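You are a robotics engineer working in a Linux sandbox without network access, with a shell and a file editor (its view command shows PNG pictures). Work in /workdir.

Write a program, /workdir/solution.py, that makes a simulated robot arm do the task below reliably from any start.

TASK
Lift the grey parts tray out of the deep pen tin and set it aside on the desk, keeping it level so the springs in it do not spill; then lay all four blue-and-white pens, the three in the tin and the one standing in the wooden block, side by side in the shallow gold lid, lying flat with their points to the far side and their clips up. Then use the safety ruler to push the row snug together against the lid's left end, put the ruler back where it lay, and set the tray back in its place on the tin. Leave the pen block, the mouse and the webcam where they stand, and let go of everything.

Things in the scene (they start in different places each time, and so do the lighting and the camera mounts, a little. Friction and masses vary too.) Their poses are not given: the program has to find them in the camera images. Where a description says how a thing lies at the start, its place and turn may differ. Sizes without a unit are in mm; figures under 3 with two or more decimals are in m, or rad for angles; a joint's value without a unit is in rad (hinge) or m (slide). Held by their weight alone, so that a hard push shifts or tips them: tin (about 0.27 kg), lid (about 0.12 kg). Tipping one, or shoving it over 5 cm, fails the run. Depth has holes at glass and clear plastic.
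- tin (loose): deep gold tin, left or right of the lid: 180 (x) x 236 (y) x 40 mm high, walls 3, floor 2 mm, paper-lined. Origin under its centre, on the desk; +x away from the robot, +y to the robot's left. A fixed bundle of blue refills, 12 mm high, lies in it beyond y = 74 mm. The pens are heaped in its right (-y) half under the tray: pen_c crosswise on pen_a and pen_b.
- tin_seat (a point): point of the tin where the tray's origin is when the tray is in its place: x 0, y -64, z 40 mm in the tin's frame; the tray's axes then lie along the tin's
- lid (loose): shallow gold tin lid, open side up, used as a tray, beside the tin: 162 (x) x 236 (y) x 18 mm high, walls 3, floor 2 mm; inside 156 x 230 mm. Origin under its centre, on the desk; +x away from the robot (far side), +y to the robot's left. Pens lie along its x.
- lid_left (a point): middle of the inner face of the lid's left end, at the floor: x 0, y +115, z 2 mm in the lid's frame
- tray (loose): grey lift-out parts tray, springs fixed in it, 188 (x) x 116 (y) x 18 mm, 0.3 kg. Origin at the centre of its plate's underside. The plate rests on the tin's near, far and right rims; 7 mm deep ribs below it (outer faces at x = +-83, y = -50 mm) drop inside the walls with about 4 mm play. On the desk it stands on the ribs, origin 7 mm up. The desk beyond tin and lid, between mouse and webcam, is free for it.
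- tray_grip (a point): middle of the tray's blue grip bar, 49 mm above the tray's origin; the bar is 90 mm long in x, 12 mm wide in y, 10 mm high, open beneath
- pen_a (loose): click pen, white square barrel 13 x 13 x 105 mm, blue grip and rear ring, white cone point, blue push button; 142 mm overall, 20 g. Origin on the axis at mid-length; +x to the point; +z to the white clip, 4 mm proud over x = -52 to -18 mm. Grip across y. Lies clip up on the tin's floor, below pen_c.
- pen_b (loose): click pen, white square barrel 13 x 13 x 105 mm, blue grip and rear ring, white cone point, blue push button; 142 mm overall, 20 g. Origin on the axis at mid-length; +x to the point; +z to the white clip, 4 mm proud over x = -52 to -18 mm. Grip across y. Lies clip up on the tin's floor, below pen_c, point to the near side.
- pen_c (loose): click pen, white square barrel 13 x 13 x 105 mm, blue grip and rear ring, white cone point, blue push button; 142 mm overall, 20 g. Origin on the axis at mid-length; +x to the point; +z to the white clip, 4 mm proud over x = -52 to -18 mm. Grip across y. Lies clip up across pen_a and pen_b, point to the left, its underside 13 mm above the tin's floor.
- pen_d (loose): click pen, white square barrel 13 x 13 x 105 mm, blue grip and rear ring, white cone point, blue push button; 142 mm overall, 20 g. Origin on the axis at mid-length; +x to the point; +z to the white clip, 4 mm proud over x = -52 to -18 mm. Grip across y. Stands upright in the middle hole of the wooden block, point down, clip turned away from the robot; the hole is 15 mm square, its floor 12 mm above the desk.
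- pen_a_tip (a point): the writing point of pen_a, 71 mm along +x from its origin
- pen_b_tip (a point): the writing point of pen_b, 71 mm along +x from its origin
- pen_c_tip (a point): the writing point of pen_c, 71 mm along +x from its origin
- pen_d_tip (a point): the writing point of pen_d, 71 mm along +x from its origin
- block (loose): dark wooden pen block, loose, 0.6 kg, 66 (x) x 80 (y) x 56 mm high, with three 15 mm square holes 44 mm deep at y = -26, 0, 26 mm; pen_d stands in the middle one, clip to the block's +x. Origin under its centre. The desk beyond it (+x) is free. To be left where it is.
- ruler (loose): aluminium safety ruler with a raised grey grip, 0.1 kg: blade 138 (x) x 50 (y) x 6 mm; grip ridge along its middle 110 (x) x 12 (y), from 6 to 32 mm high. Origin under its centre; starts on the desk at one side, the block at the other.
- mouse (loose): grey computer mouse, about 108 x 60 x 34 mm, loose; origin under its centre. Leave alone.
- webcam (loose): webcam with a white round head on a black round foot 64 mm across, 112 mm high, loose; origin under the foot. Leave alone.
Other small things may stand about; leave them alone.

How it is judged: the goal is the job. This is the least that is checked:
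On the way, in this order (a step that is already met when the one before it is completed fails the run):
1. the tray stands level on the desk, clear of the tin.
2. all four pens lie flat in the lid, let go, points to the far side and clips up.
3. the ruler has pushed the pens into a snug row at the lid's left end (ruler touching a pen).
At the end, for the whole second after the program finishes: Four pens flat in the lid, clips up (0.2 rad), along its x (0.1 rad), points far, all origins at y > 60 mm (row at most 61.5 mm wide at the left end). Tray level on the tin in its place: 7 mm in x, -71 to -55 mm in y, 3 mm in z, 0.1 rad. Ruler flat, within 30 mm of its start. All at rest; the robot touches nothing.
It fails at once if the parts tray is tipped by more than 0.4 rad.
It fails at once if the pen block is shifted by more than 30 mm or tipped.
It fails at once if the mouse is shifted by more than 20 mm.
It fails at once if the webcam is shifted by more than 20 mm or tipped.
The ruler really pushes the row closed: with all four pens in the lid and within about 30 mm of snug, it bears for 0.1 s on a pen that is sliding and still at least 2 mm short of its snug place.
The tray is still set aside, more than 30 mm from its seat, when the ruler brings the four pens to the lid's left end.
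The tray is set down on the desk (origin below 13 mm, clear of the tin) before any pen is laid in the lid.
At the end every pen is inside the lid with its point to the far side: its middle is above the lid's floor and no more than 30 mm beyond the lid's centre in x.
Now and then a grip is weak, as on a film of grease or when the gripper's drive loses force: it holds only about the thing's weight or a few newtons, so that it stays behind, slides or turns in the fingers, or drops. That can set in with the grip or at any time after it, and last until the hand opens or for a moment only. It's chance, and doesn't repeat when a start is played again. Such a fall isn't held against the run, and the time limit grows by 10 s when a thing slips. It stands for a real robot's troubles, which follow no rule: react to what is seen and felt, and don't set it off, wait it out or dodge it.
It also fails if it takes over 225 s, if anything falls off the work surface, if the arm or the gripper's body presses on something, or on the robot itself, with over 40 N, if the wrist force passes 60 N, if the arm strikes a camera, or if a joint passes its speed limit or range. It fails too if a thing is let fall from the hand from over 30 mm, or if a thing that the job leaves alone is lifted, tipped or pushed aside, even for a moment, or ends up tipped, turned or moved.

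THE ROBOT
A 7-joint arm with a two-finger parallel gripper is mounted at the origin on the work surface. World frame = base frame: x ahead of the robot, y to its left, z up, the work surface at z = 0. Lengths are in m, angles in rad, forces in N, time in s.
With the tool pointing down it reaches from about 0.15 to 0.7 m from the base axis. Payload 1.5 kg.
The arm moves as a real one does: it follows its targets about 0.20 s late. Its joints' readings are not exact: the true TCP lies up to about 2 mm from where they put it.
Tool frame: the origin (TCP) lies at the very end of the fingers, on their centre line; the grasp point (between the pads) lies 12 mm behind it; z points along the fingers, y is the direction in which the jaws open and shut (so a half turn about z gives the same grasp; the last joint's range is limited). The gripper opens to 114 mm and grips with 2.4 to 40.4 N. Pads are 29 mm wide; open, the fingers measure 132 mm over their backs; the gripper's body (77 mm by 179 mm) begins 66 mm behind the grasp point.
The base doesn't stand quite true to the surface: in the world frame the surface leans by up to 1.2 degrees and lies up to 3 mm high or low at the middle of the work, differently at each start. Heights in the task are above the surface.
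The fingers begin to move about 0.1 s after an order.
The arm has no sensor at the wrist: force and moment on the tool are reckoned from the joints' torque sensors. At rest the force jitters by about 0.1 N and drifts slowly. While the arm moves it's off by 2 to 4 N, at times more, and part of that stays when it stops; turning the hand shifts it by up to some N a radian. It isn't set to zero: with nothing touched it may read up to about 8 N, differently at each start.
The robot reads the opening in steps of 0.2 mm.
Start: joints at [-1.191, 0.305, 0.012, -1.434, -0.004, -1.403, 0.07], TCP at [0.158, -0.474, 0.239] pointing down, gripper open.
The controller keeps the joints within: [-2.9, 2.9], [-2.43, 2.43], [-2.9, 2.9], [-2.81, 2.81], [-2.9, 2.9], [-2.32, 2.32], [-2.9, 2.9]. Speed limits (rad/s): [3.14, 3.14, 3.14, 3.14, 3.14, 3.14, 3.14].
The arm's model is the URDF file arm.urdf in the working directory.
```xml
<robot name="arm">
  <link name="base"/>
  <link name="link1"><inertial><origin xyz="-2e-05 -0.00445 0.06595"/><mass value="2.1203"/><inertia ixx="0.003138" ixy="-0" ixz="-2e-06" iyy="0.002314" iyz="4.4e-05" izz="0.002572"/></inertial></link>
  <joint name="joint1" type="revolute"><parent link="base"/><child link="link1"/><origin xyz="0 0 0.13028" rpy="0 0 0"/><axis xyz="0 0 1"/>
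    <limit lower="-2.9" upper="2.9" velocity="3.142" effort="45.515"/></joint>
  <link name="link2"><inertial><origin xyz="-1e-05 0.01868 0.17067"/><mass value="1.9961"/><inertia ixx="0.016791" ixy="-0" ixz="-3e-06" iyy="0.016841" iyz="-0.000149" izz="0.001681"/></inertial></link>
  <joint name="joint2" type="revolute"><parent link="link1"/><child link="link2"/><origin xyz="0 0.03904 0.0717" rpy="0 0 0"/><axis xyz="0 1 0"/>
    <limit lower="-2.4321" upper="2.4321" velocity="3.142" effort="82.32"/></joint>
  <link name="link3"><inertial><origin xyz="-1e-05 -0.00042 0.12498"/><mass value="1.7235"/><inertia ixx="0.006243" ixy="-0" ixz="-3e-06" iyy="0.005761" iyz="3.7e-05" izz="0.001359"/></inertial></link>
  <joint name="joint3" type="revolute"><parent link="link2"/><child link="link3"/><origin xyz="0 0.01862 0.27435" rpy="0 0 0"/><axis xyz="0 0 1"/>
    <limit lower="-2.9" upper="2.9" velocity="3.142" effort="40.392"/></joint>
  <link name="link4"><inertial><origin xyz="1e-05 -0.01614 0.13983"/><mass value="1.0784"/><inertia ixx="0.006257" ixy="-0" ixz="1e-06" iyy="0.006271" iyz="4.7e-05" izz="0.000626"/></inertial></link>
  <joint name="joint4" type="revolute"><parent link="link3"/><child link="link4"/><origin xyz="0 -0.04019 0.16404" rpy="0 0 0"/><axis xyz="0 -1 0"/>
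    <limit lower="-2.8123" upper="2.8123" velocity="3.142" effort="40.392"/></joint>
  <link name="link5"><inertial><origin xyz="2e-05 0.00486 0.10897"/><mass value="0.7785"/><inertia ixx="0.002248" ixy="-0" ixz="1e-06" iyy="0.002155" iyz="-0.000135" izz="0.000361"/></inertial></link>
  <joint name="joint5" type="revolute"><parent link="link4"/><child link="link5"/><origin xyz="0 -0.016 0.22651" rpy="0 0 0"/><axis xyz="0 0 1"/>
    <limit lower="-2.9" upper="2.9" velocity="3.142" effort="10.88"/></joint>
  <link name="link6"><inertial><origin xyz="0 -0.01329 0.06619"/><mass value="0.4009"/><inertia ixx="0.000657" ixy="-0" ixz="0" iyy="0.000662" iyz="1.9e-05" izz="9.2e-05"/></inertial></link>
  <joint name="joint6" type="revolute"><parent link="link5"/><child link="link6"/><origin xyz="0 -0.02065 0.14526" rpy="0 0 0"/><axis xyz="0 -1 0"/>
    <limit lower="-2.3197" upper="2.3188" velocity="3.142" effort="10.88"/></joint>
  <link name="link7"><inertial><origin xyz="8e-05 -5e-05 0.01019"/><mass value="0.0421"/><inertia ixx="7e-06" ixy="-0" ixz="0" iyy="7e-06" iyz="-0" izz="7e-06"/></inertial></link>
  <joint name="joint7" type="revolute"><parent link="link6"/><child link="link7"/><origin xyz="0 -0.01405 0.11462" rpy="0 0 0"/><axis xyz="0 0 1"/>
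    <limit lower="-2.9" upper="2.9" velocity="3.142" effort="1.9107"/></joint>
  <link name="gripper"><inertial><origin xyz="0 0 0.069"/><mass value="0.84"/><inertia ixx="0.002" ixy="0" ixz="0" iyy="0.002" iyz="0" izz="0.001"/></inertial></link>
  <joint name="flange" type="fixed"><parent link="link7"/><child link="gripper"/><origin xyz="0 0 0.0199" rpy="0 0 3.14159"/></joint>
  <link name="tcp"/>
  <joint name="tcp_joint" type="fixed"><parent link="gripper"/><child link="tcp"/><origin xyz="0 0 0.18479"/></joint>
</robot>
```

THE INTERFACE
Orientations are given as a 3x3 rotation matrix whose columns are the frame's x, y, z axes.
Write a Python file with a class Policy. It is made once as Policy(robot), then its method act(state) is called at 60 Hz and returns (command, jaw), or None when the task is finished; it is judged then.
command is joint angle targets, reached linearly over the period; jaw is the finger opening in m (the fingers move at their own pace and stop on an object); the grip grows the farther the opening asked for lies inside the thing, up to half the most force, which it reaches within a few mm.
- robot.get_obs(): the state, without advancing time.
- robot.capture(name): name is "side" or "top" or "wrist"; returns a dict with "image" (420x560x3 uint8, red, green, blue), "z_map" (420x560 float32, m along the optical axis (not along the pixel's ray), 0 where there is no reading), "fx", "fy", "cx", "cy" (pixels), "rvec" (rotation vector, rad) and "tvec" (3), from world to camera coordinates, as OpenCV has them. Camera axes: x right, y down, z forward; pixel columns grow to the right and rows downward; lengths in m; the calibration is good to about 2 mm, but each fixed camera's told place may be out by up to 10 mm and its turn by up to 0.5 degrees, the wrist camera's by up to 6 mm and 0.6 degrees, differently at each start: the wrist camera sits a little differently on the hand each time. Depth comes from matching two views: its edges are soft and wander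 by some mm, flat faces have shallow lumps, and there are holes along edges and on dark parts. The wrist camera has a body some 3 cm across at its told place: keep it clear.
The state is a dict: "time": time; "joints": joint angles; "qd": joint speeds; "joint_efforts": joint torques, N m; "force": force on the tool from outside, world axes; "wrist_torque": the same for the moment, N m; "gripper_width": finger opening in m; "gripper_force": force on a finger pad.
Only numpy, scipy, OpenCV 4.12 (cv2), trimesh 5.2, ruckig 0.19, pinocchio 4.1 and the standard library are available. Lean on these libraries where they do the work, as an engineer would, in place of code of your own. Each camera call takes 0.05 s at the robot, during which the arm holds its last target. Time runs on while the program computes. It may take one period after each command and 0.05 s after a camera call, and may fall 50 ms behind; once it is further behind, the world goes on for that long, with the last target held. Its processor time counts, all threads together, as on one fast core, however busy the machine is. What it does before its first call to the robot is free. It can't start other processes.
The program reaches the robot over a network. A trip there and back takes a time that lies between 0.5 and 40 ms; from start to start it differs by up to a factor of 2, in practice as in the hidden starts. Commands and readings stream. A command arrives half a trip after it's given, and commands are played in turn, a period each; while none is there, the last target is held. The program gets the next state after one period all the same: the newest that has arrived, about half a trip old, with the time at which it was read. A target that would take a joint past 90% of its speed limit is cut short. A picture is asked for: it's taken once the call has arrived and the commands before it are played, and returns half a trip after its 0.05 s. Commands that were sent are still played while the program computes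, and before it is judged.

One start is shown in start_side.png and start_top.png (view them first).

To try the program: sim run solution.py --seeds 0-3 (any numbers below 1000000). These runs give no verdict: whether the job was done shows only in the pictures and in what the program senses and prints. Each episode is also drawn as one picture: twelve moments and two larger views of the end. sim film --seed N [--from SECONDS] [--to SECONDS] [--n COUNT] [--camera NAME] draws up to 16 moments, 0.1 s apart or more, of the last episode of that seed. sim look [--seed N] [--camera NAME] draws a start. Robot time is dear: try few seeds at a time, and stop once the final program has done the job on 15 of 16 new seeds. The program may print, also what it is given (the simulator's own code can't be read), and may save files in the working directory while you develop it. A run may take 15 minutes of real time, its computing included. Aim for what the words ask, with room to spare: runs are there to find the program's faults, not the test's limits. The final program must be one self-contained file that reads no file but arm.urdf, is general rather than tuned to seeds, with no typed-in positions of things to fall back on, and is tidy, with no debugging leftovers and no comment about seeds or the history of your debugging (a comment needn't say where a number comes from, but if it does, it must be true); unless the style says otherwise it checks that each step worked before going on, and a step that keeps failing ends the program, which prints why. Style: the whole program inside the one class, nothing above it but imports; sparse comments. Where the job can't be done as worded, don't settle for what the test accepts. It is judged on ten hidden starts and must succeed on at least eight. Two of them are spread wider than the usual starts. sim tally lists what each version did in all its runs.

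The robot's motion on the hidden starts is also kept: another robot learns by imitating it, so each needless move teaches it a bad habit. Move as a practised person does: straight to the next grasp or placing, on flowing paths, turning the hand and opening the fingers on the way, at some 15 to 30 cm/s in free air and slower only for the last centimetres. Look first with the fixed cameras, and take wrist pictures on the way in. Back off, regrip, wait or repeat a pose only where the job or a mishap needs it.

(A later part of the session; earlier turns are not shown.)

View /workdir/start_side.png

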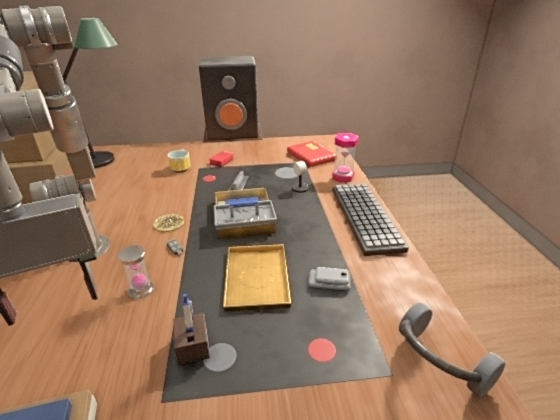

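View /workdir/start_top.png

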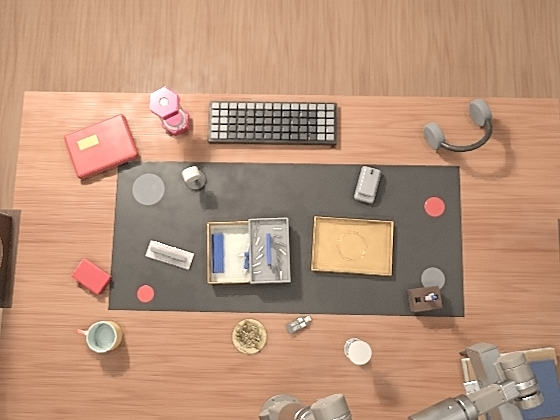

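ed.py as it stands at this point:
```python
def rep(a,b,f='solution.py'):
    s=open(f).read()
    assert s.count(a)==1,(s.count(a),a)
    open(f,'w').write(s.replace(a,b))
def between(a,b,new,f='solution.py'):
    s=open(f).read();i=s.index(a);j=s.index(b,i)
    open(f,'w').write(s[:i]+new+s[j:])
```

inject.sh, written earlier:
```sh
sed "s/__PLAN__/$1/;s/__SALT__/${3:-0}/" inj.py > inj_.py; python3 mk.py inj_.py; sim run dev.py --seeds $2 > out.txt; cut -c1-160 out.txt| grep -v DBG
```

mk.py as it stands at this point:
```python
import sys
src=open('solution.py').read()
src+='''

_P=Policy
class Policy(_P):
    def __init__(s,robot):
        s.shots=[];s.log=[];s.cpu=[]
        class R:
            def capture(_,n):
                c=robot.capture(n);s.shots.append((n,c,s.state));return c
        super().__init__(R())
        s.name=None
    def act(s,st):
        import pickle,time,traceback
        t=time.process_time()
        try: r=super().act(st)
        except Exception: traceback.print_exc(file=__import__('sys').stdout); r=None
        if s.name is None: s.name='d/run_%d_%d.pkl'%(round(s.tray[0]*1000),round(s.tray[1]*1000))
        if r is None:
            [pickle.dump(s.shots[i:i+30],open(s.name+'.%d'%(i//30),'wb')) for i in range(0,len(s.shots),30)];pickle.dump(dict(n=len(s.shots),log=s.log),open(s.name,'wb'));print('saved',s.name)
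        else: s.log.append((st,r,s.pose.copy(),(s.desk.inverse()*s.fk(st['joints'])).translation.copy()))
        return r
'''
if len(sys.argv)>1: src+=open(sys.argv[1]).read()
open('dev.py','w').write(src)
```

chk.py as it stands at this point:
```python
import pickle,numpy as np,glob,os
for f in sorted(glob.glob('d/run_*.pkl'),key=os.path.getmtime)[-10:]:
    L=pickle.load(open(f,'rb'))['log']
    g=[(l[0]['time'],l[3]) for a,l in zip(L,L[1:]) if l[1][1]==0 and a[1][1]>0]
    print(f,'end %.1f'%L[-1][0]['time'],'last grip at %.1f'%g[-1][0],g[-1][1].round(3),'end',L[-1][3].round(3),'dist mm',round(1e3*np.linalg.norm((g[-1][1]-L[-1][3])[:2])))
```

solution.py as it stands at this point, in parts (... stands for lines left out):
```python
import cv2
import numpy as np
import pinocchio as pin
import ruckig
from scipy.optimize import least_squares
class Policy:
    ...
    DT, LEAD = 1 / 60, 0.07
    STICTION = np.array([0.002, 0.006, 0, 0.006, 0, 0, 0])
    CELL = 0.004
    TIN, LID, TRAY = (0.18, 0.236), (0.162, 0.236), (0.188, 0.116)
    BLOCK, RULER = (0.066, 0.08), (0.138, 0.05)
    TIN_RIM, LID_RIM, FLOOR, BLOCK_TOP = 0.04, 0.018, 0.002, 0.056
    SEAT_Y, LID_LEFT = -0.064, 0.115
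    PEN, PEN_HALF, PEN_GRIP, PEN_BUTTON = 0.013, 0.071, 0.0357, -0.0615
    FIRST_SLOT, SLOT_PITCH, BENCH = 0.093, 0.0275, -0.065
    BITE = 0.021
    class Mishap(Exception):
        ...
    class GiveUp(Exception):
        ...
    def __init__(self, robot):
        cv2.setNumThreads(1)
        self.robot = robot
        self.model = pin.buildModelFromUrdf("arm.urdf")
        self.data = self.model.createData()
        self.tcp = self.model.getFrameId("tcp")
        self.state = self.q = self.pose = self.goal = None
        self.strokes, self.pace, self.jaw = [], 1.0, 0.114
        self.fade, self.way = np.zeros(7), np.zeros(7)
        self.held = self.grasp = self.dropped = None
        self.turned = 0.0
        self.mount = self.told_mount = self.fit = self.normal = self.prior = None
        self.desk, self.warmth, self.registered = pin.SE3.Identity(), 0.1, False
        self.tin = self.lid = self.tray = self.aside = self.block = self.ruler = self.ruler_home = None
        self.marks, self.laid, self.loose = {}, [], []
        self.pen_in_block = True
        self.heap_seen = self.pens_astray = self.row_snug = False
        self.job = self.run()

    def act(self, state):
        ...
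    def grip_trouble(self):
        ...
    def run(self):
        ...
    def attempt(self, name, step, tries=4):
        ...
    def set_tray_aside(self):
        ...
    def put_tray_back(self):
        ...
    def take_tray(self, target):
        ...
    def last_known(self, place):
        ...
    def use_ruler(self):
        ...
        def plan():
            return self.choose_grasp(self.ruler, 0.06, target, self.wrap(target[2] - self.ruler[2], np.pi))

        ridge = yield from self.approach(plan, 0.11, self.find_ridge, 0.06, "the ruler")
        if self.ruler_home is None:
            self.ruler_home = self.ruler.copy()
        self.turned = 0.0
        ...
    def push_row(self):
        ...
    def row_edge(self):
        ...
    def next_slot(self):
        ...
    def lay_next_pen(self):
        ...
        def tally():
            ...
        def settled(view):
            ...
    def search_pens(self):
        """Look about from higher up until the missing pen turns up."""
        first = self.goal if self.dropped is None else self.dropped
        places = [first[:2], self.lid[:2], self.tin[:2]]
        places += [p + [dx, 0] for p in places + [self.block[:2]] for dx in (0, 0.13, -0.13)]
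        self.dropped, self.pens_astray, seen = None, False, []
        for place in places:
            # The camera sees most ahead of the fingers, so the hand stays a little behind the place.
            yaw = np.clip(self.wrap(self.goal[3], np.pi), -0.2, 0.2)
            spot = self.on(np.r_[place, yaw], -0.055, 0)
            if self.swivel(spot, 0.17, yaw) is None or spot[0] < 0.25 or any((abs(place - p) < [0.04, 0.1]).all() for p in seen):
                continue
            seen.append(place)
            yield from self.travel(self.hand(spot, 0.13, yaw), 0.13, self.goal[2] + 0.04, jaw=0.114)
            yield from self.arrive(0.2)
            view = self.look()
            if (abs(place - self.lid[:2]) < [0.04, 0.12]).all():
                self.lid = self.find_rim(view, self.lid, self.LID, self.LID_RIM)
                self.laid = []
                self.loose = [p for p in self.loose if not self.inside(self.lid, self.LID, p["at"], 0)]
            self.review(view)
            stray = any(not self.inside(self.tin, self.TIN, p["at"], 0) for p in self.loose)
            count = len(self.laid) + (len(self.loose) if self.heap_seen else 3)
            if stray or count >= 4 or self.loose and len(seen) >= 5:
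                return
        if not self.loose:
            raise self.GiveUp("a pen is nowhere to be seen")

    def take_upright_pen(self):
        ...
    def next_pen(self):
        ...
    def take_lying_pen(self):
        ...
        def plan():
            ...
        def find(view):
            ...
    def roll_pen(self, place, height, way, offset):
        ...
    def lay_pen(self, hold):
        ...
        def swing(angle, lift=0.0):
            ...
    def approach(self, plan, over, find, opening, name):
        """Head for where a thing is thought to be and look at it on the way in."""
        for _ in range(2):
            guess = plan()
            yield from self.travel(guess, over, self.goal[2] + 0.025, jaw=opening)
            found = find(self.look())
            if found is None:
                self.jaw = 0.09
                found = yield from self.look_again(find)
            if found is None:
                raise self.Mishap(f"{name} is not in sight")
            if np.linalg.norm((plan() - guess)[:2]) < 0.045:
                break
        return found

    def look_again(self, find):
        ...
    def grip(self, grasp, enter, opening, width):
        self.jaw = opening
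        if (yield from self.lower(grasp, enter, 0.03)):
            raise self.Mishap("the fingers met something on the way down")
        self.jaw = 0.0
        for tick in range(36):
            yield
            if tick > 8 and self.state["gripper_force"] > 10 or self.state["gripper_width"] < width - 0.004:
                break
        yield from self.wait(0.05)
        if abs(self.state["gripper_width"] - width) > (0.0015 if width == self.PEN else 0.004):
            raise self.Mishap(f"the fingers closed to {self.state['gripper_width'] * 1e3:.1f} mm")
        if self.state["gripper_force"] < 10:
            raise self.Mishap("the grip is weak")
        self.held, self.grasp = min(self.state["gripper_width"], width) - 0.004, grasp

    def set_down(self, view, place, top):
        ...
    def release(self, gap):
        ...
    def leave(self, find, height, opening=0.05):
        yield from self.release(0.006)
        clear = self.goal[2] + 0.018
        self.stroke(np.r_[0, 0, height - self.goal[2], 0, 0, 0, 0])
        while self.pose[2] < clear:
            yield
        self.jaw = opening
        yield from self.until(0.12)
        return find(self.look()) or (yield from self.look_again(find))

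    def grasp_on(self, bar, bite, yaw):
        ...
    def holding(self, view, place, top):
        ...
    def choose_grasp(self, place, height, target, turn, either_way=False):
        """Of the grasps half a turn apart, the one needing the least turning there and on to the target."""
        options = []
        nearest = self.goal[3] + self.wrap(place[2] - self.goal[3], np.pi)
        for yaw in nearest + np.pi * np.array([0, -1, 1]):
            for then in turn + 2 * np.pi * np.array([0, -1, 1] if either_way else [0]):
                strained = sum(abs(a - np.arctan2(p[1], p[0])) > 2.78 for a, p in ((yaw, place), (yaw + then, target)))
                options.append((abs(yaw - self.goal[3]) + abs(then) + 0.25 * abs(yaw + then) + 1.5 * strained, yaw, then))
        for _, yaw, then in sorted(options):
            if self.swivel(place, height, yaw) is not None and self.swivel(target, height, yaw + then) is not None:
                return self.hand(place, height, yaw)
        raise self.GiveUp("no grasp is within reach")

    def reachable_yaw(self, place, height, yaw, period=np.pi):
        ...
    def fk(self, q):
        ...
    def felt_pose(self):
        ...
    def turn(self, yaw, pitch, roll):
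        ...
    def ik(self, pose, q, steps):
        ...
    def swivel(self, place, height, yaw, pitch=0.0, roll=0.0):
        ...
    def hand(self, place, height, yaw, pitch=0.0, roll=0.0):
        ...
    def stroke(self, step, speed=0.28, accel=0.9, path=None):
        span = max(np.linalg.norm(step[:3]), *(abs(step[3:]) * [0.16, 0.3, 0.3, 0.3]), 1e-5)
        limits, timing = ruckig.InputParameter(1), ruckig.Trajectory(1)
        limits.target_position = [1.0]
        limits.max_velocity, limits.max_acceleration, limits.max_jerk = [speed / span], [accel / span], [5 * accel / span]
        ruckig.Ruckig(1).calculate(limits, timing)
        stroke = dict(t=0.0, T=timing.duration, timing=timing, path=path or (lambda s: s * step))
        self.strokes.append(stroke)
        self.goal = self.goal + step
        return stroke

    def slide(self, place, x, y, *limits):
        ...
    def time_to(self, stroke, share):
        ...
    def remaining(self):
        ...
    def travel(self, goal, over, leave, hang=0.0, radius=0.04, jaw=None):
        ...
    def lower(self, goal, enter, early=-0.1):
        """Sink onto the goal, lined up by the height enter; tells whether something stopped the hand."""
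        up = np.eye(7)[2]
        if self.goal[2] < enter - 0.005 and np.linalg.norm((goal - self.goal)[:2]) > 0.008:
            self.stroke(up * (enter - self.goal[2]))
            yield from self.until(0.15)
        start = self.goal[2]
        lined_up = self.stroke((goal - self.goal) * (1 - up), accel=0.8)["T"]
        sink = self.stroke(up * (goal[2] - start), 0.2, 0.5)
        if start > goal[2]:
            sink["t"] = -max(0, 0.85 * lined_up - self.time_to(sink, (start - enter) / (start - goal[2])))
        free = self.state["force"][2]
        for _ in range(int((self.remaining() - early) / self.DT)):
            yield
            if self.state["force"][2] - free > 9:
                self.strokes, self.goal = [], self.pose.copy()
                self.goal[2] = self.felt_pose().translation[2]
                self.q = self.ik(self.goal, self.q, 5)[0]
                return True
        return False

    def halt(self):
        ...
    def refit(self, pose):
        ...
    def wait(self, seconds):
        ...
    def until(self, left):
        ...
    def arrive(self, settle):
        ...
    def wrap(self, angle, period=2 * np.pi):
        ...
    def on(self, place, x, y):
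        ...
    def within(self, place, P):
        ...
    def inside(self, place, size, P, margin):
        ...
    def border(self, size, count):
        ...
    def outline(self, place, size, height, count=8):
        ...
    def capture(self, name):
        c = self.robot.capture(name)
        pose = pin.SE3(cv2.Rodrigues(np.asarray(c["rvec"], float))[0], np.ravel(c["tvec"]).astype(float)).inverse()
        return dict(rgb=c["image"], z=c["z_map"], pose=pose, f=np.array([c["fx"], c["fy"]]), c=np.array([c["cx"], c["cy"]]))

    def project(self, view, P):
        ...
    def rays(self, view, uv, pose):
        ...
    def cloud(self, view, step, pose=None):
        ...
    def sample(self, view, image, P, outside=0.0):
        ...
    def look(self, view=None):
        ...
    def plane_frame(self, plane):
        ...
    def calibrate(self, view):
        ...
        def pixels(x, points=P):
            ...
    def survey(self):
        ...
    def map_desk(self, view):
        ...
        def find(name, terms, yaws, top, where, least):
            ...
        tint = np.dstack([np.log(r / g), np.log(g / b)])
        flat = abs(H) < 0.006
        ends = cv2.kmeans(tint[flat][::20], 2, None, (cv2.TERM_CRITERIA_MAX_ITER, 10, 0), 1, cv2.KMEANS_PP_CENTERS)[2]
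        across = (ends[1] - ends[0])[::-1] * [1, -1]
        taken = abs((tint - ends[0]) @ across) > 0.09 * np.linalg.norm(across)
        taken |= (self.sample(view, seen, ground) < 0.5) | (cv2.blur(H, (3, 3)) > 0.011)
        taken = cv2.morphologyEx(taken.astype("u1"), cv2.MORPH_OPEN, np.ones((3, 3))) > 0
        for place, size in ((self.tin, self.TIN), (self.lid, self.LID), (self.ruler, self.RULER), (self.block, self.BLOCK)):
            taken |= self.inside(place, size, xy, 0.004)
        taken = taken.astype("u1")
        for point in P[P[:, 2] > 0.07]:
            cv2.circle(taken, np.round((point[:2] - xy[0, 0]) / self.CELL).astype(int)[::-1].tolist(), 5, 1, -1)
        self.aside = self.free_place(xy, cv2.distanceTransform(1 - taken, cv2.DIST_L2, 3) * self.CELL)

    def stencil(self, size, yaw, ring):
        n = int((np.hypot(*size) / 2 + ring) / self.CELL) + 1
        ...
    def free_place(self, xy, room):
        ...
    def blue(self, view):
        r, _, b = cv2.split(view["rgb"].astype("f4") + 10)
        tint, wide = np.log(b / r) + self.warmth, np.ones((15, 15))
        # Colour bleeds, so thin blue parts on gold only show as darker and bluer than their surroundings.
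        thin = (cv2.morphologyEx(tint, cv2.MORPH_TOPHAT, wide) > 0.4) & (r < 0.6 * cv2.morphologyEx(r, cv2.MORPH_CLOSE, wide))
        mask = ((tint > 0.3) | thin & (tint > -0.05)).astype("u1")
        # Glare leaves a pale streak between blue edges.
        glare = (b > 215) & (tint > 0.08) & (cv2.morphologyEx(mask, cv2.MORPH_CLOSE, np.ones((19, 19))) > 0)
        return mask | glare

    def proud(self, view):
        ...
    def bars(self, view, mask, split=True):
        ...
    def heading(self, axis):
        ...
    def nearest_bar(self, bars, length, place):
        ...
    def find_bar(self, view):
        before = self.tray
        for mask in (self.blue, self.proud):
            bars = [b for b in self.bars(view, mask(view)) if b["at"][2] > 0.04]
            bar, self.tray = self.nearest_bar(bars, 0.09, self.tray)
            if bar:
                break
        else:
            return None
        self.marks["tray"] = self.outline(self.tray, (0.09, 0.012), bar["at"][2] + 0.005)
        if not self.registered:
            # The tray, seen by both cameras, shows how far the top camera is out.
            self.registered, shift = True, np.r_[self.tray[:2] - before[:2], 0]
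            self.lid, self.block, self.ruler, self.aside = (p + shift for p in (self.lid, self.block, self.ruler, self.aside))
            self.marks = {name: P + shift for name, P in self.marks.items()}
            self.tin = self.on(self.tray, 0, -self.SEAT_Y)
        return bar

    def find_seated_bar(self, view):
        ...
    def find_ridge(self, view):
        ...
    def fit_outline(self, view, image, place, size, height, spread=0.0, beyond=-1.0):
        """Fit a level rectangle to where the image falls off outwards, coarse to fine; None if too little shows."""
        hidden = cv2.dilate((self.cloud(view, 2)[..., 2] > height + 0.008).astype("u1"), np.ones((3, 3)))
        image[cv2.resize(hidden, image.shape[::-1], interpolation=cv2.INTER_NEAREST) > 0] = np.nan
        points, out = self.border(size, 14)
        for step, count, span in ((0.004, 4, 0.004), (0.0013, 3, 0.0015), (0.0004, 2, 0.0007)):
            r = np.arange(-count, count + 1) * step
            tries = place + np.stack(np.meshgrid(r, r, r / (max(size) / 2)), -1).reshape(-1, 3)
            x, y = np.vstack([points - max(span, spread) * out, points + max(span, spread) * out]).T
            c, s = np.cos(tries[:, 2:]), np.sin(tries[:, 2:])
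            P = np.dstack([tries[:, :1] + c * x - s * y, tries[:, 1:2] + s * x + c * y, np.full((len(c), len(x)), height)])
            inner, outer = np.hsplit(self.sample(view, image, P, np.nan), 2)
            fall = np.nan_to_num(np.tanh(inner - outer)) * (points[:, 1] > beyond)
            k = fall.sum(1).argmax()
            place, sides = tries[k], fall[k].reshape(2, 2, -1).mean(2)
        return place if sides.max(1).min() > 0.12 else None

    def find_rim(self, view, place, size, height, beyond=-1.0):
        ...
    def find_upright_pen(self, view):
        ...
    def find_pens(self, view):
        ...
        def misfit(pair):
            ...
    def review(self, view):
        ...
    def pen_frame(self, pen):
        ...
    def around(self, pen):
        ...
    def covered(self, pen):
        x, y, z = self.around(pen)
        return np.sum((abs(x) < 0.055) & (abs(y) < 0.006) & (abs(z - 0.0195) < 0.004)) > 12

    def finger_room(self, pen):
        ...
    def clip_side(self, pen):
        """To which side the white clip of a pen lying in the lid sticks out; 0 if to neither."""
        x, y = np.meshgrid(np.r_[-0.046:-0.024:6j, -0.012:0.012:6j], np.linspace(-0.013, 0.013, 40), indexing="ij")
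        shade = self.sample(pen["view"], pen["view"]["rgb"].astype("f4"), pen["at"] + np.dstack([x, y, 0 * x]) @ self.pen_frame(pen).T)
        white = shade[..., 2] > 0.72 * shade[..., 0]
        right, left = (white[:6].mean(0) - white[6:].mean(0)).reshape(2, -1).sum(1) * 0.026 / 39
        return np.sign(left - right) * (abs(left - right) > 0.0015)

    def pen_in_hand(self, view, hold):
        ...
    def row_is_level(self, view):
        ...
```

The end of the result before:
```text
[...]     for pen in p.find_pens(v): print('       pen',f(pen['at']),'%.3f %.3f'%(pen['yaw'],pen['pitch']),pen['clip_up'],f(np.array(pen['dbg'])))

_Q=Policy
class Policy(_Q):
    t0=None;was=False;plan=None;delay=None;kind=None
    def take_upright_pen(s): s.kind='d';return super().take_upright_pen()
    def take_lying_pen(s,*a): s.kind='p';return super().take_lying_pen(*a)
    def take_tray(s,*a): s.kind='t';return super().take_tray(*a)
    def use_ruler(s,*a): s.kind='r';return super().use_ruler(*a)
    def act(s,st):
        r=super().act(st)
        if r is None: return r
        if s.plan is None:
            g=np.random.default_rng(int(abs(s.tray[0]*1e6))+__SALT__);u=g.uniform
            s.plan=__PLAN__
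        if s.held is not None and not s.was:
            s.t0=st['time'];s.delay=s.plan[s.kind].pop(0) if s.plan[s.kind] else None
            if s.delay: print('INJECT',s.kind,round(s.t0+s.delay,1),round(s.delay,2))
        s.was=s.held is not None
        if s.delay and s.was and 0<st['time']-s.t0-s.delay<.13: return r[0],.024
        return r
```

```bash
cd /workdir && cat > e2.py <<'E'
from ed import *
rep('''            if self.swivel(spot, 0.17, yaw) is None or spot[0] < 0.25 or any((abs(place - p) < [0.04, 0.1]).all() for p in seen):
''','''            searched = any((abs(place - p) < [0.04, 0.1]).all() for p in seen)
            if searched or spot[0] < 0.25 or self.swivel(spot, 0.17, yaw) is None:
''')
rep('''                options.append((abs(yaw - self.goal[3]) + abs(then) + 0.25 * abs(yaw + then) + 1.5 * strained, yaw, then))
''','''                cost = abs(yaw - self.goal[3]) + abs(then) + 0.25 * abs(yaw + then) + 1.5 * strained
                options.append((cost, yaw, then))
''')
rep('''        limits.target_position = [1.0]
        limits.max_velocity, limits.max_acceleration, limits.max_jerk = [speed / span], [accel / span], [5 * accel / span]
''','''        limits.target_position, limits.max_velocity = [1.0], [speed / span]
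        limits.max_acceleration, limits.max_jerk = [accel / span], [5 * accel / span]
''')
rep('''pose=pose, f=np.array([c["fx"], c["fy"]]), c=np.array([c["cx"], c["cy"]]))''','''pose=pose, f=np.r_[c["fx"], c["fy"]], c=np.r_[c["cx"], c["cy"]])''')
rep('''        for place, size in ((self.tin, self.TIN), (self.lid, self.LID), (self.ruler, self.RULER), (self.block, self.BLOCK)):
''','''        for place, size in ((self.tin, self.TIN), (self.lid, self.LID),
                            (self.ruler, self.RULER), (self.block, self.BLOCK)):
''')
rep('''        thin = (cv2.morphologyEx(tint, cv2.MORPH_TOPHAT, wide) > 0.4) & (r < 0.6 * cv2.morphologyEx(r, cv2.MORPH_CLOSE, wide))
''','''        thin = cv2.morphologyEx(tint, cv2.MORPH_TOPHAT, wide) > 0.4
        thin &= r < 0.6 * cv2.morphologyEx(r, cv2.MORPH_CLOSE, wide)
''')
rep('''            self.lid, self.block, self.ruler, self.aside = (p + shift for p in (self.lid, self.block, self.ruler, self.aside))
''','''            for place in (self.lid, self.block, self.ruler, self.aside):
                place += shift
''')
rep('''            P = np.dstack([tries[:, :1] + c * x - s * y, tries[:, 1:2] + s * x + c * y, np.full((len(c), len(x)), height)])
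''','''            x, y = tries[:, :1] + c * x - s * y, tries[:, 1:2] + s * x + c * y
            P = np.dstack([x, y, np.full_like(x, height)])
''')
rep('''        shade = self.sample(pen["view"], pen["view"]["rgb"].astype("f4"), pen["at"] + np.dstack([x, y, 0 * x]) @ self.pen_frame(pen).T)
''','''        P = pen["at"] + np.dstack([x, y, 0 * x]) @ self.pen_frame(pen).T
        shade = self.sample(pen["view"], pen["view"]["rgb"].astype("f4"), P)
''')
s=open('mk.py').read()
s=s.replace("        s.name=None\n","""        s.name=None
    def look_again(s,f):
        print('LOOK AGAIN %.1f'%s.state['time']);return super().look_again(f)
    def search_pens(s):
        print('SEARCH %.1f'%s.state['time']);return super().search_pens()
    def find_pens(s,v):
        r=super().find_pens(v)
        print('DBG %.1f pens'%s.state['time'],[(tuple((np.r_[s.within(s.lid,p['at']),p['at'][2]]*1e3).round().astype(int).tolist()),round(float(s.wrap(p['yaw']-s.lid[2])),2),int(p['clip_up']),'COV' if s.covered(p) else '') for p in r]);return r
    def pen_in_hand(s,v,h):
        super().pen_in_hand(v,h);print('DBG inhand %.4f %.2f'%(h['along'],h['droop']))
    def travel(s,g,*a,**k):
        print('DBG %.1f travel'%s.state['time'],g.round(3));return super().travel(g,*a,**k)
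""")
open('mk.py','w').write(s)
E
python3 e2.py; awk 'length>120{print FNR": "$0}' solution.py; python3 -m pyflakes solution.py; cat off.py
cat > cov.py <<'E'
exec(open('off.py').read())
import sys,glob,os
for f in sorted(glob.glob('d/run_*.pkl'),key=os.path.getmtime)[-8:]:
    d=__import__('ld').load(f);r=R();p=Policy(r);S=d['shots']
    r.d=dict(top=S[0][1],wrist=S[1][1]);p.state=S[1][2];p.survey();print(f)
    for k,(n,c,st) in enumerate(S[2:]):
        r.d['wrist']=c;v=p.look()
        if k==0:p.find_bar(v)
        o=[]
        for pen in p.find_pens(v):
            if not p.inside(p.tin,p.TIN,pen['at'],0) or pen['at'][2]>.03: continue
            x,y,z=p.around(pen);o.append((round(pen['at'][2]*1e3),int(np.sum((abs(x) < 0.055) & (abs(y) < 0.006) & (abs(z - 0.0195) < 0.004)))))
        if o:print('  %.1f'%st['time'],o)
E
python3 cov.py
```

```text
import pickle,time,glob
exec(open('solution.py').read())
np.set_printoptions(precision=3,suppress=True,linewidth=170)
class R:
    def capture(s,n): return s.d[n]
d/run_567_197.pkl
  15.6 [(9, 45), (21, 0), (8, 43)]
  21.9 [(8, 0)]
  24.0 [(8, 88)]
  25.1 [(22, 0), (9, 64), (9, 62)]
  29.0 [(9, 0)]
  31.0 [(9, 0), (8, 0)]
  45.3 [(9, 0), (8, 0)]
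  51.2 [(9, 0)]
d/run_479_24.pkl
  12.1 [(7, 22)]
  20.6 [(8, 81), (21, 0)]
  22.2 [(8, 71), (21, 0)]
  26.4 [(7, 0), (9, 1)]
  28.0 [(9, 0), (8, 0)]
  32.2 [(8, 0)]
  33.5 [(9, 4)]
  36.2 [(9, 9), (8, 0)]
  50.5 [(9, 7)]
d/run_494_-124.pkl
d/run_598_123.pkl
d/run_515_27.pkl
  18.6 [(8, 74)]
  20.0 [(8, 64), (21, 0), (8, 61)]
  27.3 [(8, 0)]
  33.7 [(8, 0)]
d/run_502_-166.pkl
  20.0 [(8, 69), (21, 0)]
  27.3 [(8, 0), (8, 0)]
  35.8 [(8, 0)]
d/run_443_-313.pkl
  20.1 [(22, 0), (9, 76)]
  27.5 [(8, 0)]
  36.3 [(8, 0)]
d/run_545_197.pkl
  17.4 [(8, 0)]
  19.5 [(8, 99)]
  20.8 [(8, 61), (8, 75), (21, 0)]
  28.5 [(8, 79), (21, 0)]
  29.4 [(8, 78), (21, 0)]
  44.0 [(8, 0)]
```

```bash
cd /workdir && sed -i 's/(abs(z - 0.0195) < 0.004)) > 12/(abs(z - 0.0195) < 0.004)) > 18/' solution.py && python3 mk.py && sim run dev.py --seeds 25,28,31,38,51 > out.txt; grep -v DBG out.txt | cut -c1-160; sim tally | tail -2
```

```text
seed 25: ran (61.82 s, 0.39 s of it while the program computed)
  peaks (forces smoothed over 0.04 s; joint_speed as a share of its limit): {'wrist_N': 4.11, 'joint_speed': 0.48}
  printed:
      6.8 s  setting the tray aside: ok
     18.1 s  laying a pen: ok
     25.7 s  laying a pen: ok
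     33.0 s  laying a pen: ok
     41.0 s  laying a pen: ok
    row of pens: 51.5 mm from the lid's end to the ruler
     54.2 s  closing the row with the ruler: ok
    tray on the tin: x -1.3, y -63.6, -0.5 mm high, turned -0.009
     60.0 s  putting the tray back: ok
    Done.
    saved d/run_559_-317.pkl
seed 28: ran (61.7 s, 0.4 s of it while the program computed)
  peaks (forces smoothed over 0.04 s; joint_speed as a share of its limit): {'wrist_N': 4.97, 'joint_speed': 0.46}
  printed:
      7.1 s  setting the tray aside: ok
     17.7 s  laying a pen: ok
     25.2 s  laying a pen: ok
     32.2 s  laying a pen: ok
     40.5 s  laying a pen: ok
    row of pens: 52.6 mm from the lid's end to the ruler
     53.8 s  closing the row with the ruler: ok
    tray on the tin: x -0.6, y -62.1, -0.4 mm high, turned -0.003
     59.9 s  putting the tray back: ok
    Done.
    saved d/run_622_-216.pkl
seed 31: ran (60.4 s, 0.41 s of it while the program computed)
  peaks (forces smoothed over 0.04 s; joint_speed as a share of its limit): {'wrist_N': 5.57, 'joint_speed': 0.46}
  printed:
      7.9 s  setting the tray aside: ok
     18.7 s  laying a pen: ok
     25.1 s  laying a pen: ok
     31.1 s  laying a pen: ok
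     38.5 s  laying a pen: ok
    row of pens: 51.7 mm from the lid's end to the ruler
     52.2 s  closing the row with the ruler: ok
    tray on the tin: x 0.3, y -61.2, -0.4 mm high, turned 0.000
     58.6 s  putting the tray back: ok
    Done.
    saved d/run_548_62.pkl
seed 38: ran (61.58 s, 0.49 s of it while the program computed)
  peaks (forces smoothed over 0.04 s; joint_speed as a share of its limit): {'wrist_N': 4.01, 'joint_speed': 0.58}
  printed:
      6.5 s  setting the tray aside: ok
     17.5 s  laying a pen: ok
     25.1 s  laying a pen: ok
     32.2 s  laying a pen: ok
     40.4 s  laying a pen: ok
    row of pens: 51.5 mm from the lid's end to the ruler
     53.4 s  closing the row with the ruler: ok
    tray on the tin: x -0.5, y -62.3, -0.5 mm high, turned -0.006
     59.7 s  putting the tray back: ok
    Done.
    saved d/run_448_-327.pkl
seed 51: ran (59.54 s, 0.59 s of it while the program computed)
  peaks (forces smoothed over 0.04 s; joint_speed as a share of its limit): {'wrist_N': 5.99, 'joint_speed': 0.65}
  printed:
      7.8 s  setting the tray aside: ok
     17.8 s  laying a pen: ok
     24.2 s  laying a pen: ok
     30.2 s  laying a pen: ok
     37.6 s  laying a pen: ok
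    row of pens: 53.1 mm from the lid's end to the ruler
     51.5 s  closing the row with the ruler: ok
    tray on the tin: x -1.2, y -62.6, +0.1 mm high, turned -0.001
     57.8 s  putting the tray back: ok
    Done.
    saved d/run_557_8.pkl
seed 25 drawn, picture: /workdir/pics/film_72_25.png
seed 28 drawn, picture: /workdir/pics/film_72_28.png
seed 31 drawn, picture: /workdir/pics/film_72_31.png
seed 38 drawn, picture: /workdir/pics/film_72_38.png
seed 51 drawn, picture: /workdir/pics/film_72_51.png
5 run
version 14, dev.py: 5 runs, on seeds 25,28,31,38,51; peak wrist force 6 N, highest fall 0 mm, largest shift of a thing to be left alone 1 mm
The program as it stands hasn't run.
```

View /workdir/pics/film_72_25.png

View /workdir/pics/film_72_31.png

```bash
cd /workdir && cat > sp.py <<'E'
import pickle,numpy as np,sys,cv2
L=pickle.load(open(sys.argv[1],'rb'))['log']
T=np.array([l[0]['time'] for l in L]);X=np.array([l[3] for l in L]);Y=np.array([l[2][3] for l in L]);W=np.array([l[0]['gripper_width'] for l in L])
t=np.arange(T[0],T[-1],1/60);X=np.array([np.interp(t,T,x) for x in X.T]).T;Y=np.interp(t,T,Y);W=np.interp(t,T,W)
V=np.linalg.norm(X[6:]-X[:-6],axis=1)/.1
im=np.full((1100,1900,3),255,'u1')
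for k in range(3):
    m=(t[:-6]>=k*21)&(t[:-6]<k*21+21);u=(t[:-6][m]-k*21)*90;b=350+k*360
    for s in range(22):cv2.line(im,(s*90,b),(s*90,b-330),(225,)*3);cv2.putText(im,str(s+21*k),(s*90,b+12),0,.4,(0,0,0))
    for s in (0,.1,.2,.3):cv2.line(im,(0,int(b-s*900)),(1900,int(b-s*900)),(200,)*3)
    for v,c in ((V*900,(0,0,255)),(X[3:-3,2]*900,(255,0,0)),(W[3:-3]*900,(0,150,0)),(Y[3:-3]*40+160,(150,150,150))):
        cv2.polylines(im,[np.c_[u,b-v[m]].astype('i4')],False,c,1,cv2.LINE_AA)
cv2.imwrite('m.png',im)
E
python3 sp.py d/run_559_-317.pkl
```

View /workdir/m.png

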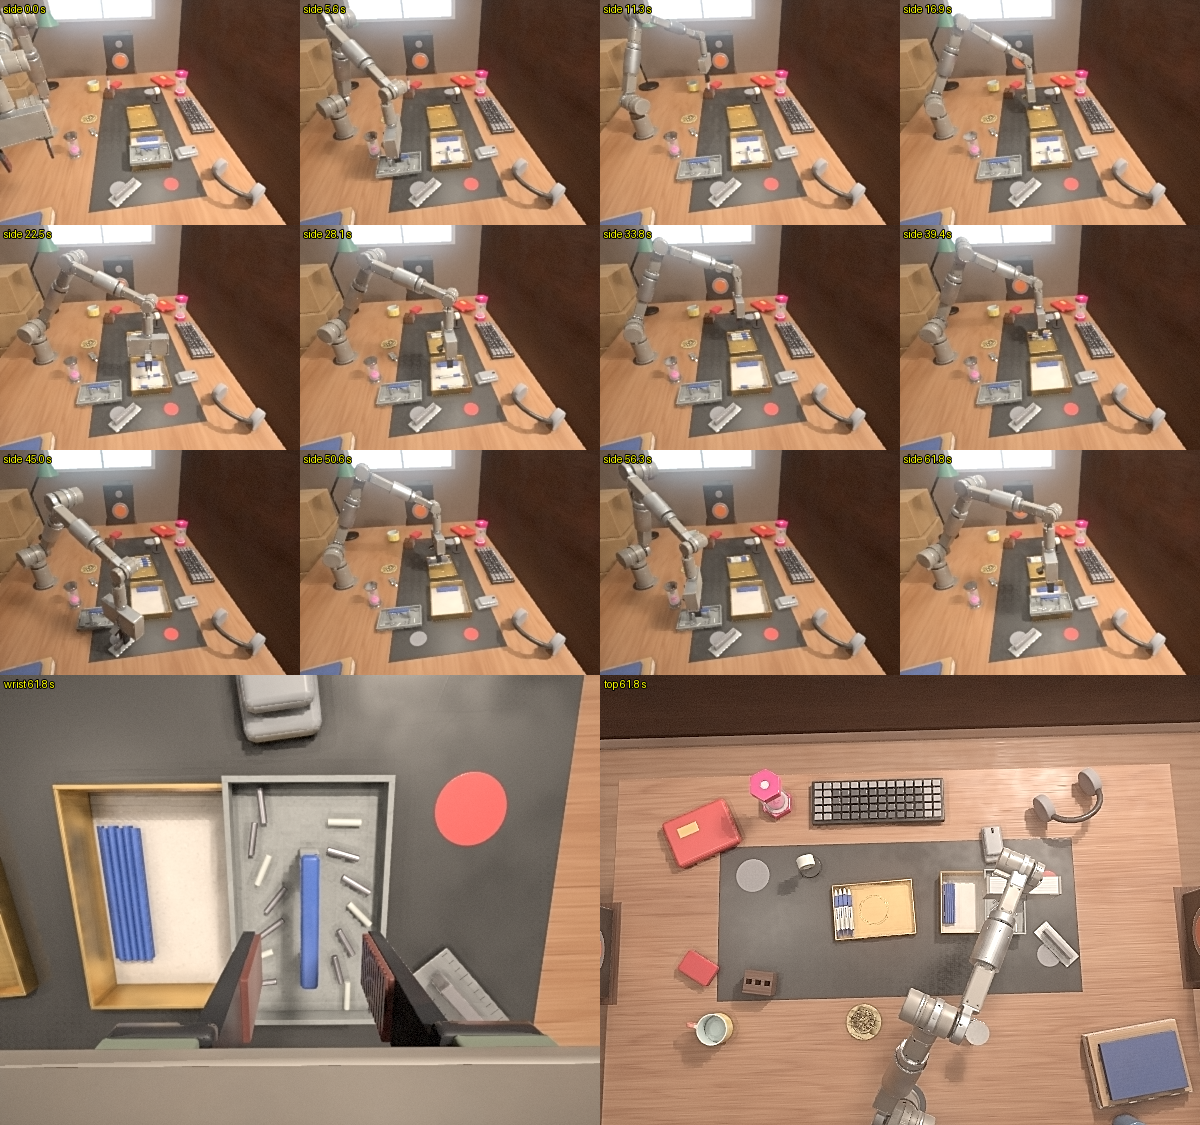

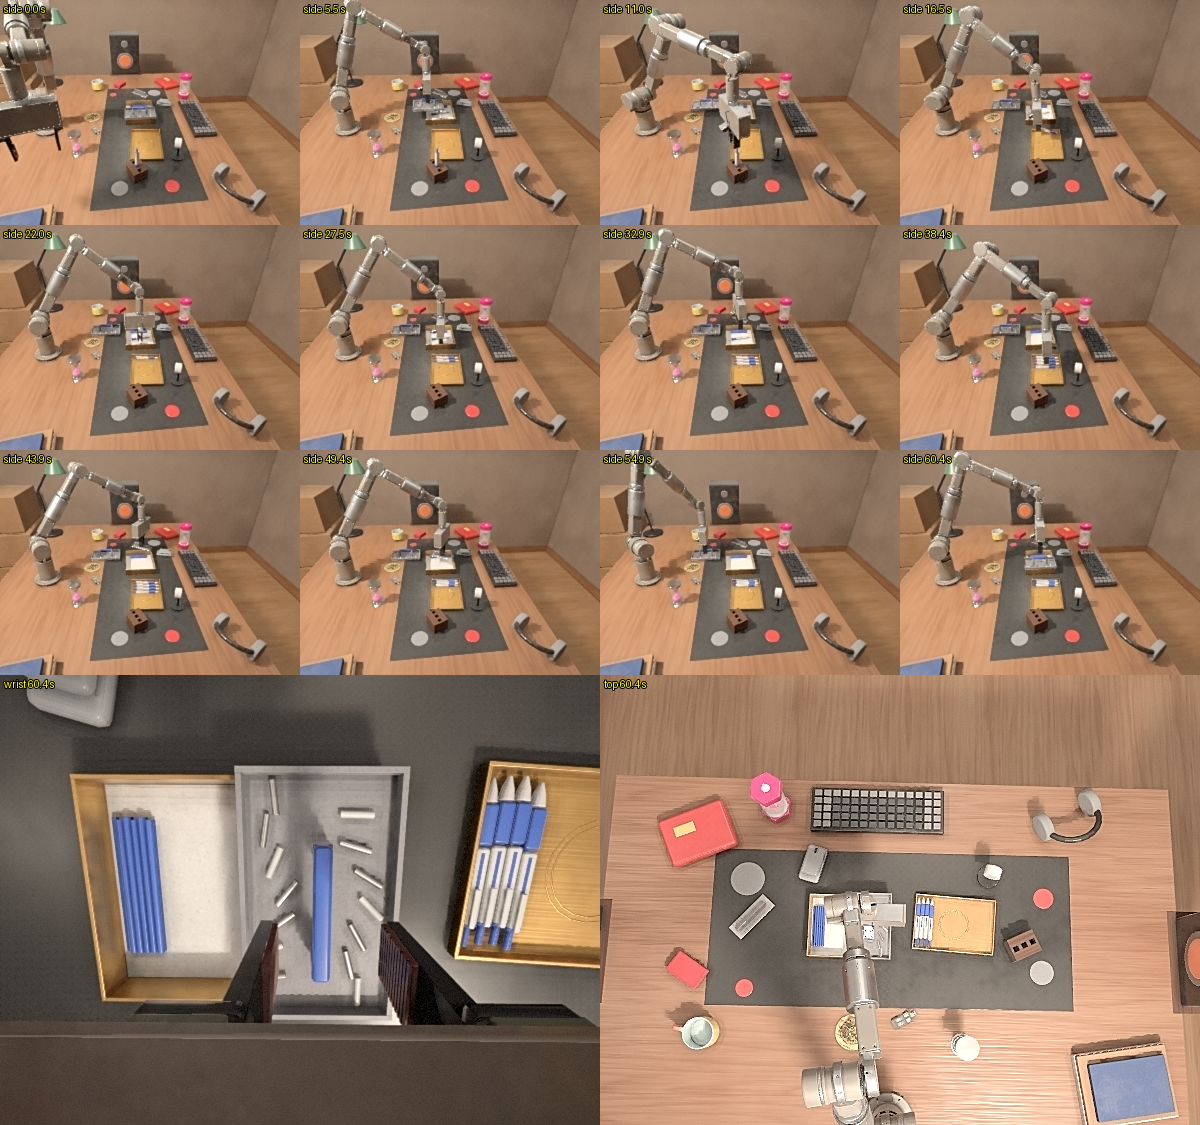

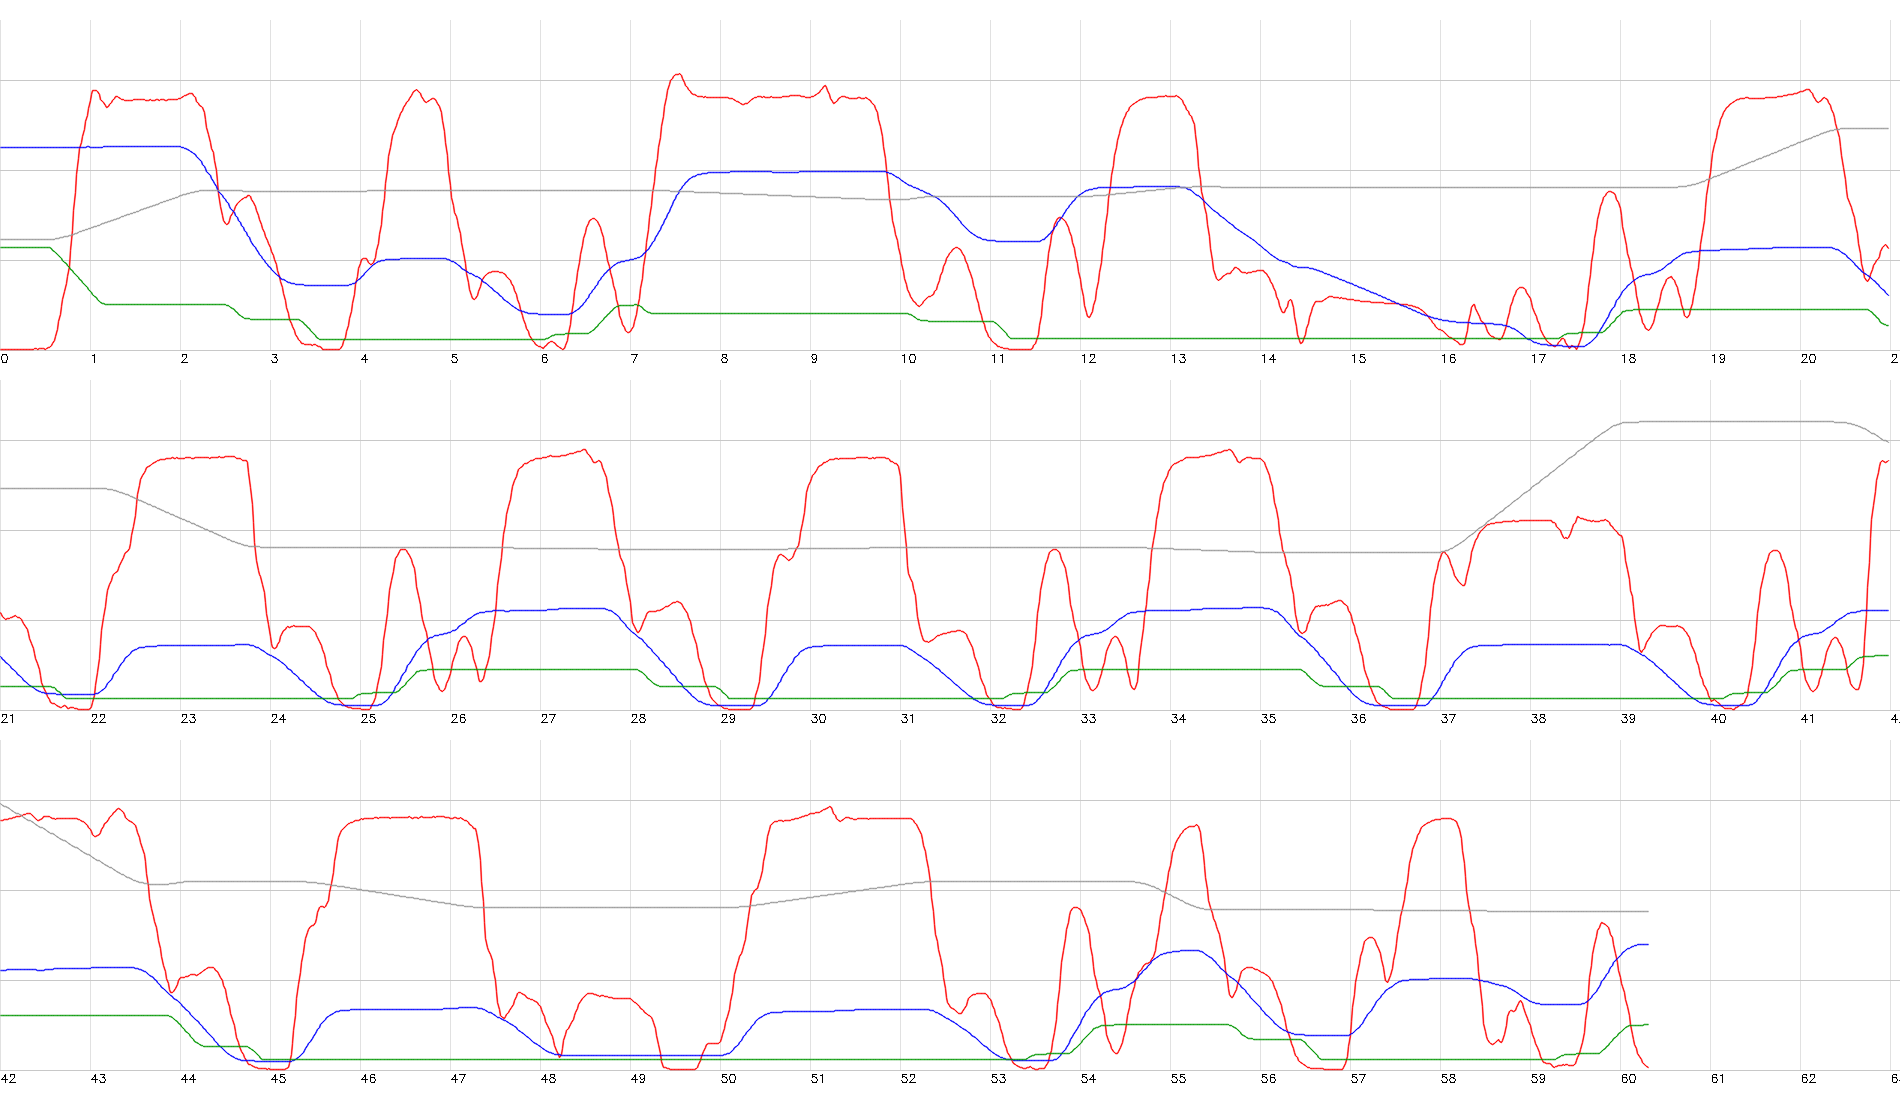

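```bash
cd /workdir && cat > e3.py <<'E'
from ed import *
rep("self.travel(guess, over, self.goal[2] + 0.025, jaw=opening)","self.travel(guess, over, self.goal[2] + 0.025 * self.hand_down, jaw=opening)")
rep("        self.turned = 0.0\n        self.mount","        self.turned, self.hand_down = 0.0, False\n        self.mount")
rep('''        self.jaw = opening
        yield from self.until(0.12)''','''        self.jaw, self.hand_down = opening, False
        yield from self.until(0.15)''')
rep('''        up = np.eye(7)[2]
        if self.goal[2] < enter''','''        up, self.hand_down = np.eye(7)[2], True
        if self.goal[2] < enter''')
E
python3 e3.py; cat > wk.py <<'E'
import pickle,numpy as np,glob,os,sys
for f in sorted(glob.glob('d/run_*.pkl'),key=os.path.getmtime)[-int(sys.argv[1]):]:
    L=pickle.load(open(f,'rb'))['log'];o=[];t0=None
    for a,l in zip(L,L[1:]):
        if l[1][1]==0 and a[1][1]>0:t0=l[0]['time']
        if l[1][1]==0 and t0 and l[0]['time']>t0+.6 and l[0]['gripper_force']<15:o.append((round(l[0]['time'],1),round(l[0]['gripper_force'],1)))
    print(f,o[::10])
E
python3 wk.py 9
bash inject.sh "dict(t=[],d=[u(.7,2.5)],p=[u(.8,1.9),None,u(.8,1.9)],r=[])" 0,7,21,46 1; sim tally | tail -2
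```

```text
d/run_515_27.pkl []
d/run_502_-166.pkl []
d/run_443_-313.pkl []
d/run_545_197.pkl [(36.1, 0.0), (36.2, 0.0), (36.4, 0.0), (36.6, 0.8), (36.7, 3.5), (36.9, 4.7), (37.1, 0.1), (37.2, 0.0), (37.4, 0.0)]
d/run_448_-327.pkl []
d/run_548_62.pkl [(12.7, 11.3), (28.8, 2.7)]
d/run_622_-216.pkl []
d/run_559_-317.pkl []
d/run_557_8.pkl []
seed 0: ran (77.71 s, 0.46 s of it while the program computed)
  peaks (forces smoothed over 0.04 s; joint_speed as a share of its limit): {'wrist_N': 14.37, 'joint_speed': 0.69}
  printed:
      7.0 s  setting the tray aside: ok
    INJECT d 11.5 0.77
     12.0 s  laying a pen: it slipped out of the fingers
    SEARCH 12.4
    INJECT p 17.2 1.26
     17.8 s  laying a pen: it slipped out of the fingers
    SEARCH 18.2
     24.4 s  laying a pen: the pen has yet to be turned clip up
     25.3 s  rolling a pen over
    INJECT p 30.4 1.24
     30.8 s  laying a pen: it slipped out of the fingers
    SEARCH 31.2
     39.8 s  laying a pen: ok
     46.6 s  laying a pen: ok
     54.5 s  laying a pen: ok
    row of pens: 51.9 mm from the lid's end to the ruler
     69.0 s  closing the row with the ruler: ok
    tray on the tin: x 0.8, y -61.7, -0.3 mm high, turned 0.005
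     75.8 s  putting the tray back: ok
    Done.
    saved d/run_494_-124.pkl
seed 7: ran (83.38 s, 0.54 s of it while the program computed)
  peaks (forces smoothed over 0.04 s; joint_speed as a share of its limit): {'wrist_N': 9.88, 'joint_speed': 0.65}
  printed:
      8.0 s  setting the tray aside: ok
    INJECT d 12.5 1.67
     12.9 s  laying a pen: it slipped out of the fingers
    SEARCH 13.3
    INJECT p 26.2 1.38
     26.7 s  laying a pen: it slipped out of the fingers
    SEARCH 27.1
     29.0 s  rolling a pen over
     31.4 s  rolling a pen over
     37.8 s  laying a pen: the pen has yet to be turned clip up
     38.7 s  rolling a pen over
    INJECT p 43.4 1.05
     43.9 s  laying a pen: it slipped out of the fingers
    SEARCH 44.3
     51.1 s  laying a pen: ok
     57.0 s  laying a pen: ok
     63.6 s  laying a pen: ok
    row of pens: 52.6 mm from the lid's end to the ruler
     74.6 s  closing the row with the ruler: ok
    tray on the tin: x -1.6, y -61.1, +0.2 mm high, turned 0.001
     81.5 s  putting the tray back: ok
    Done.
    saved d/run_598_123.pkl
seed 21: ran (93.42 s, 0.57 s of it while the program computed)
  peaks (forces smoothed over 0.04 s; joint_speed as a share of its limit): {'wrist_N': 12.19, 'joint_speed': 0.6}
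  printed:
      7.3 s  setting the tray aside: ok
    INJECT d 11.8 1.62
     10.4 s  laying a pen: the grip went weak
     21.2 s  laying a pen: ok
    INJECT p 25.5 0.89
     26.0 s  laying a pen: it slipped out of the fingers
    SEARCH 26.4
     40.9 s  laying a pen: ok
    INJECT p 45.1 0.91
     45.6 s  laying a pen: it slipped out of the fingers
    SEARCH 46.0
     53.0 s  laying a pen: the pen has yet to be turned clip up
     53.9 s  rolling a pen over
     56.3 s  rolling a pen over
     58.9 s  rolling a pen over
     65.5 s  laying a pen: ok
    LOOK AGAIN 72.5
     73.5 s  laying a pen: ok
    row of pens: 52.7 mm from the lid's end to the ruler
     84.1 s  closing the row with the ruler: ok
    tray on the tin: x -1.3, y -63.2, -0.5 mm high, turned 0.001
     91.5 s  putting the tray back: ok
    Done.
    saved d/run_603_-192.pkl
seed 46: ran (73.73 s, 0.46 s of it while the program computed)
  peaks (forces smoothed over 0.04 s; joint_speed as a share of its limit): {'wrist_N': 6.31, 'joint_speed': 0.52}
  printed:
      7.1 s  setting the tray aside: ok
    INJECT d 13.5 2.2
     14.0 s  laying a pen: it slipped out of the fingers
    SEARCH 14.4
    INJECT p 19.6 1.62
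     20.9 s  laying a pen: the pen has yet to be turned clip up
     26.1 s  laying a pen: ok
    INJECT p 30.9 1.5
     31.4 s  laying a pen: it slipped out of the fingers
    SEARCH 31.8
     38.1 s  laying a pen: ok
     45.4 s  laying a pen: ok
     53.1 s  laying a pen: ok
    row of pens: 51.9 mm from the lid's end to the ruler
     66.1 s  closing the row with the ruler: ok
    tray on the tin: x -1.1, y -62.7, -0.8 mm high, turned -0.009
     71.9 s  putting the tray back: ok
    Done.
    saved d/run_564_-208.pkl
seed 0 drawn, picture: /workdir/pics/film_76_0.png
seed 7 drawn, picture: /workdir/pics/film_76_7.png
seed 21 drawn, picture: /workdir/pics/film_76_21.png
seed 46 drawn, picture: /workdir/pics/film_76_46.png
4 run
version 15, dev.py: 4 runs, on seeds 0,7,21,46; peak wrist force 14 N, highest fall 53 mm, largest shift of a thing to be left alone 2 mm
The program as it stands hasn't run.
```

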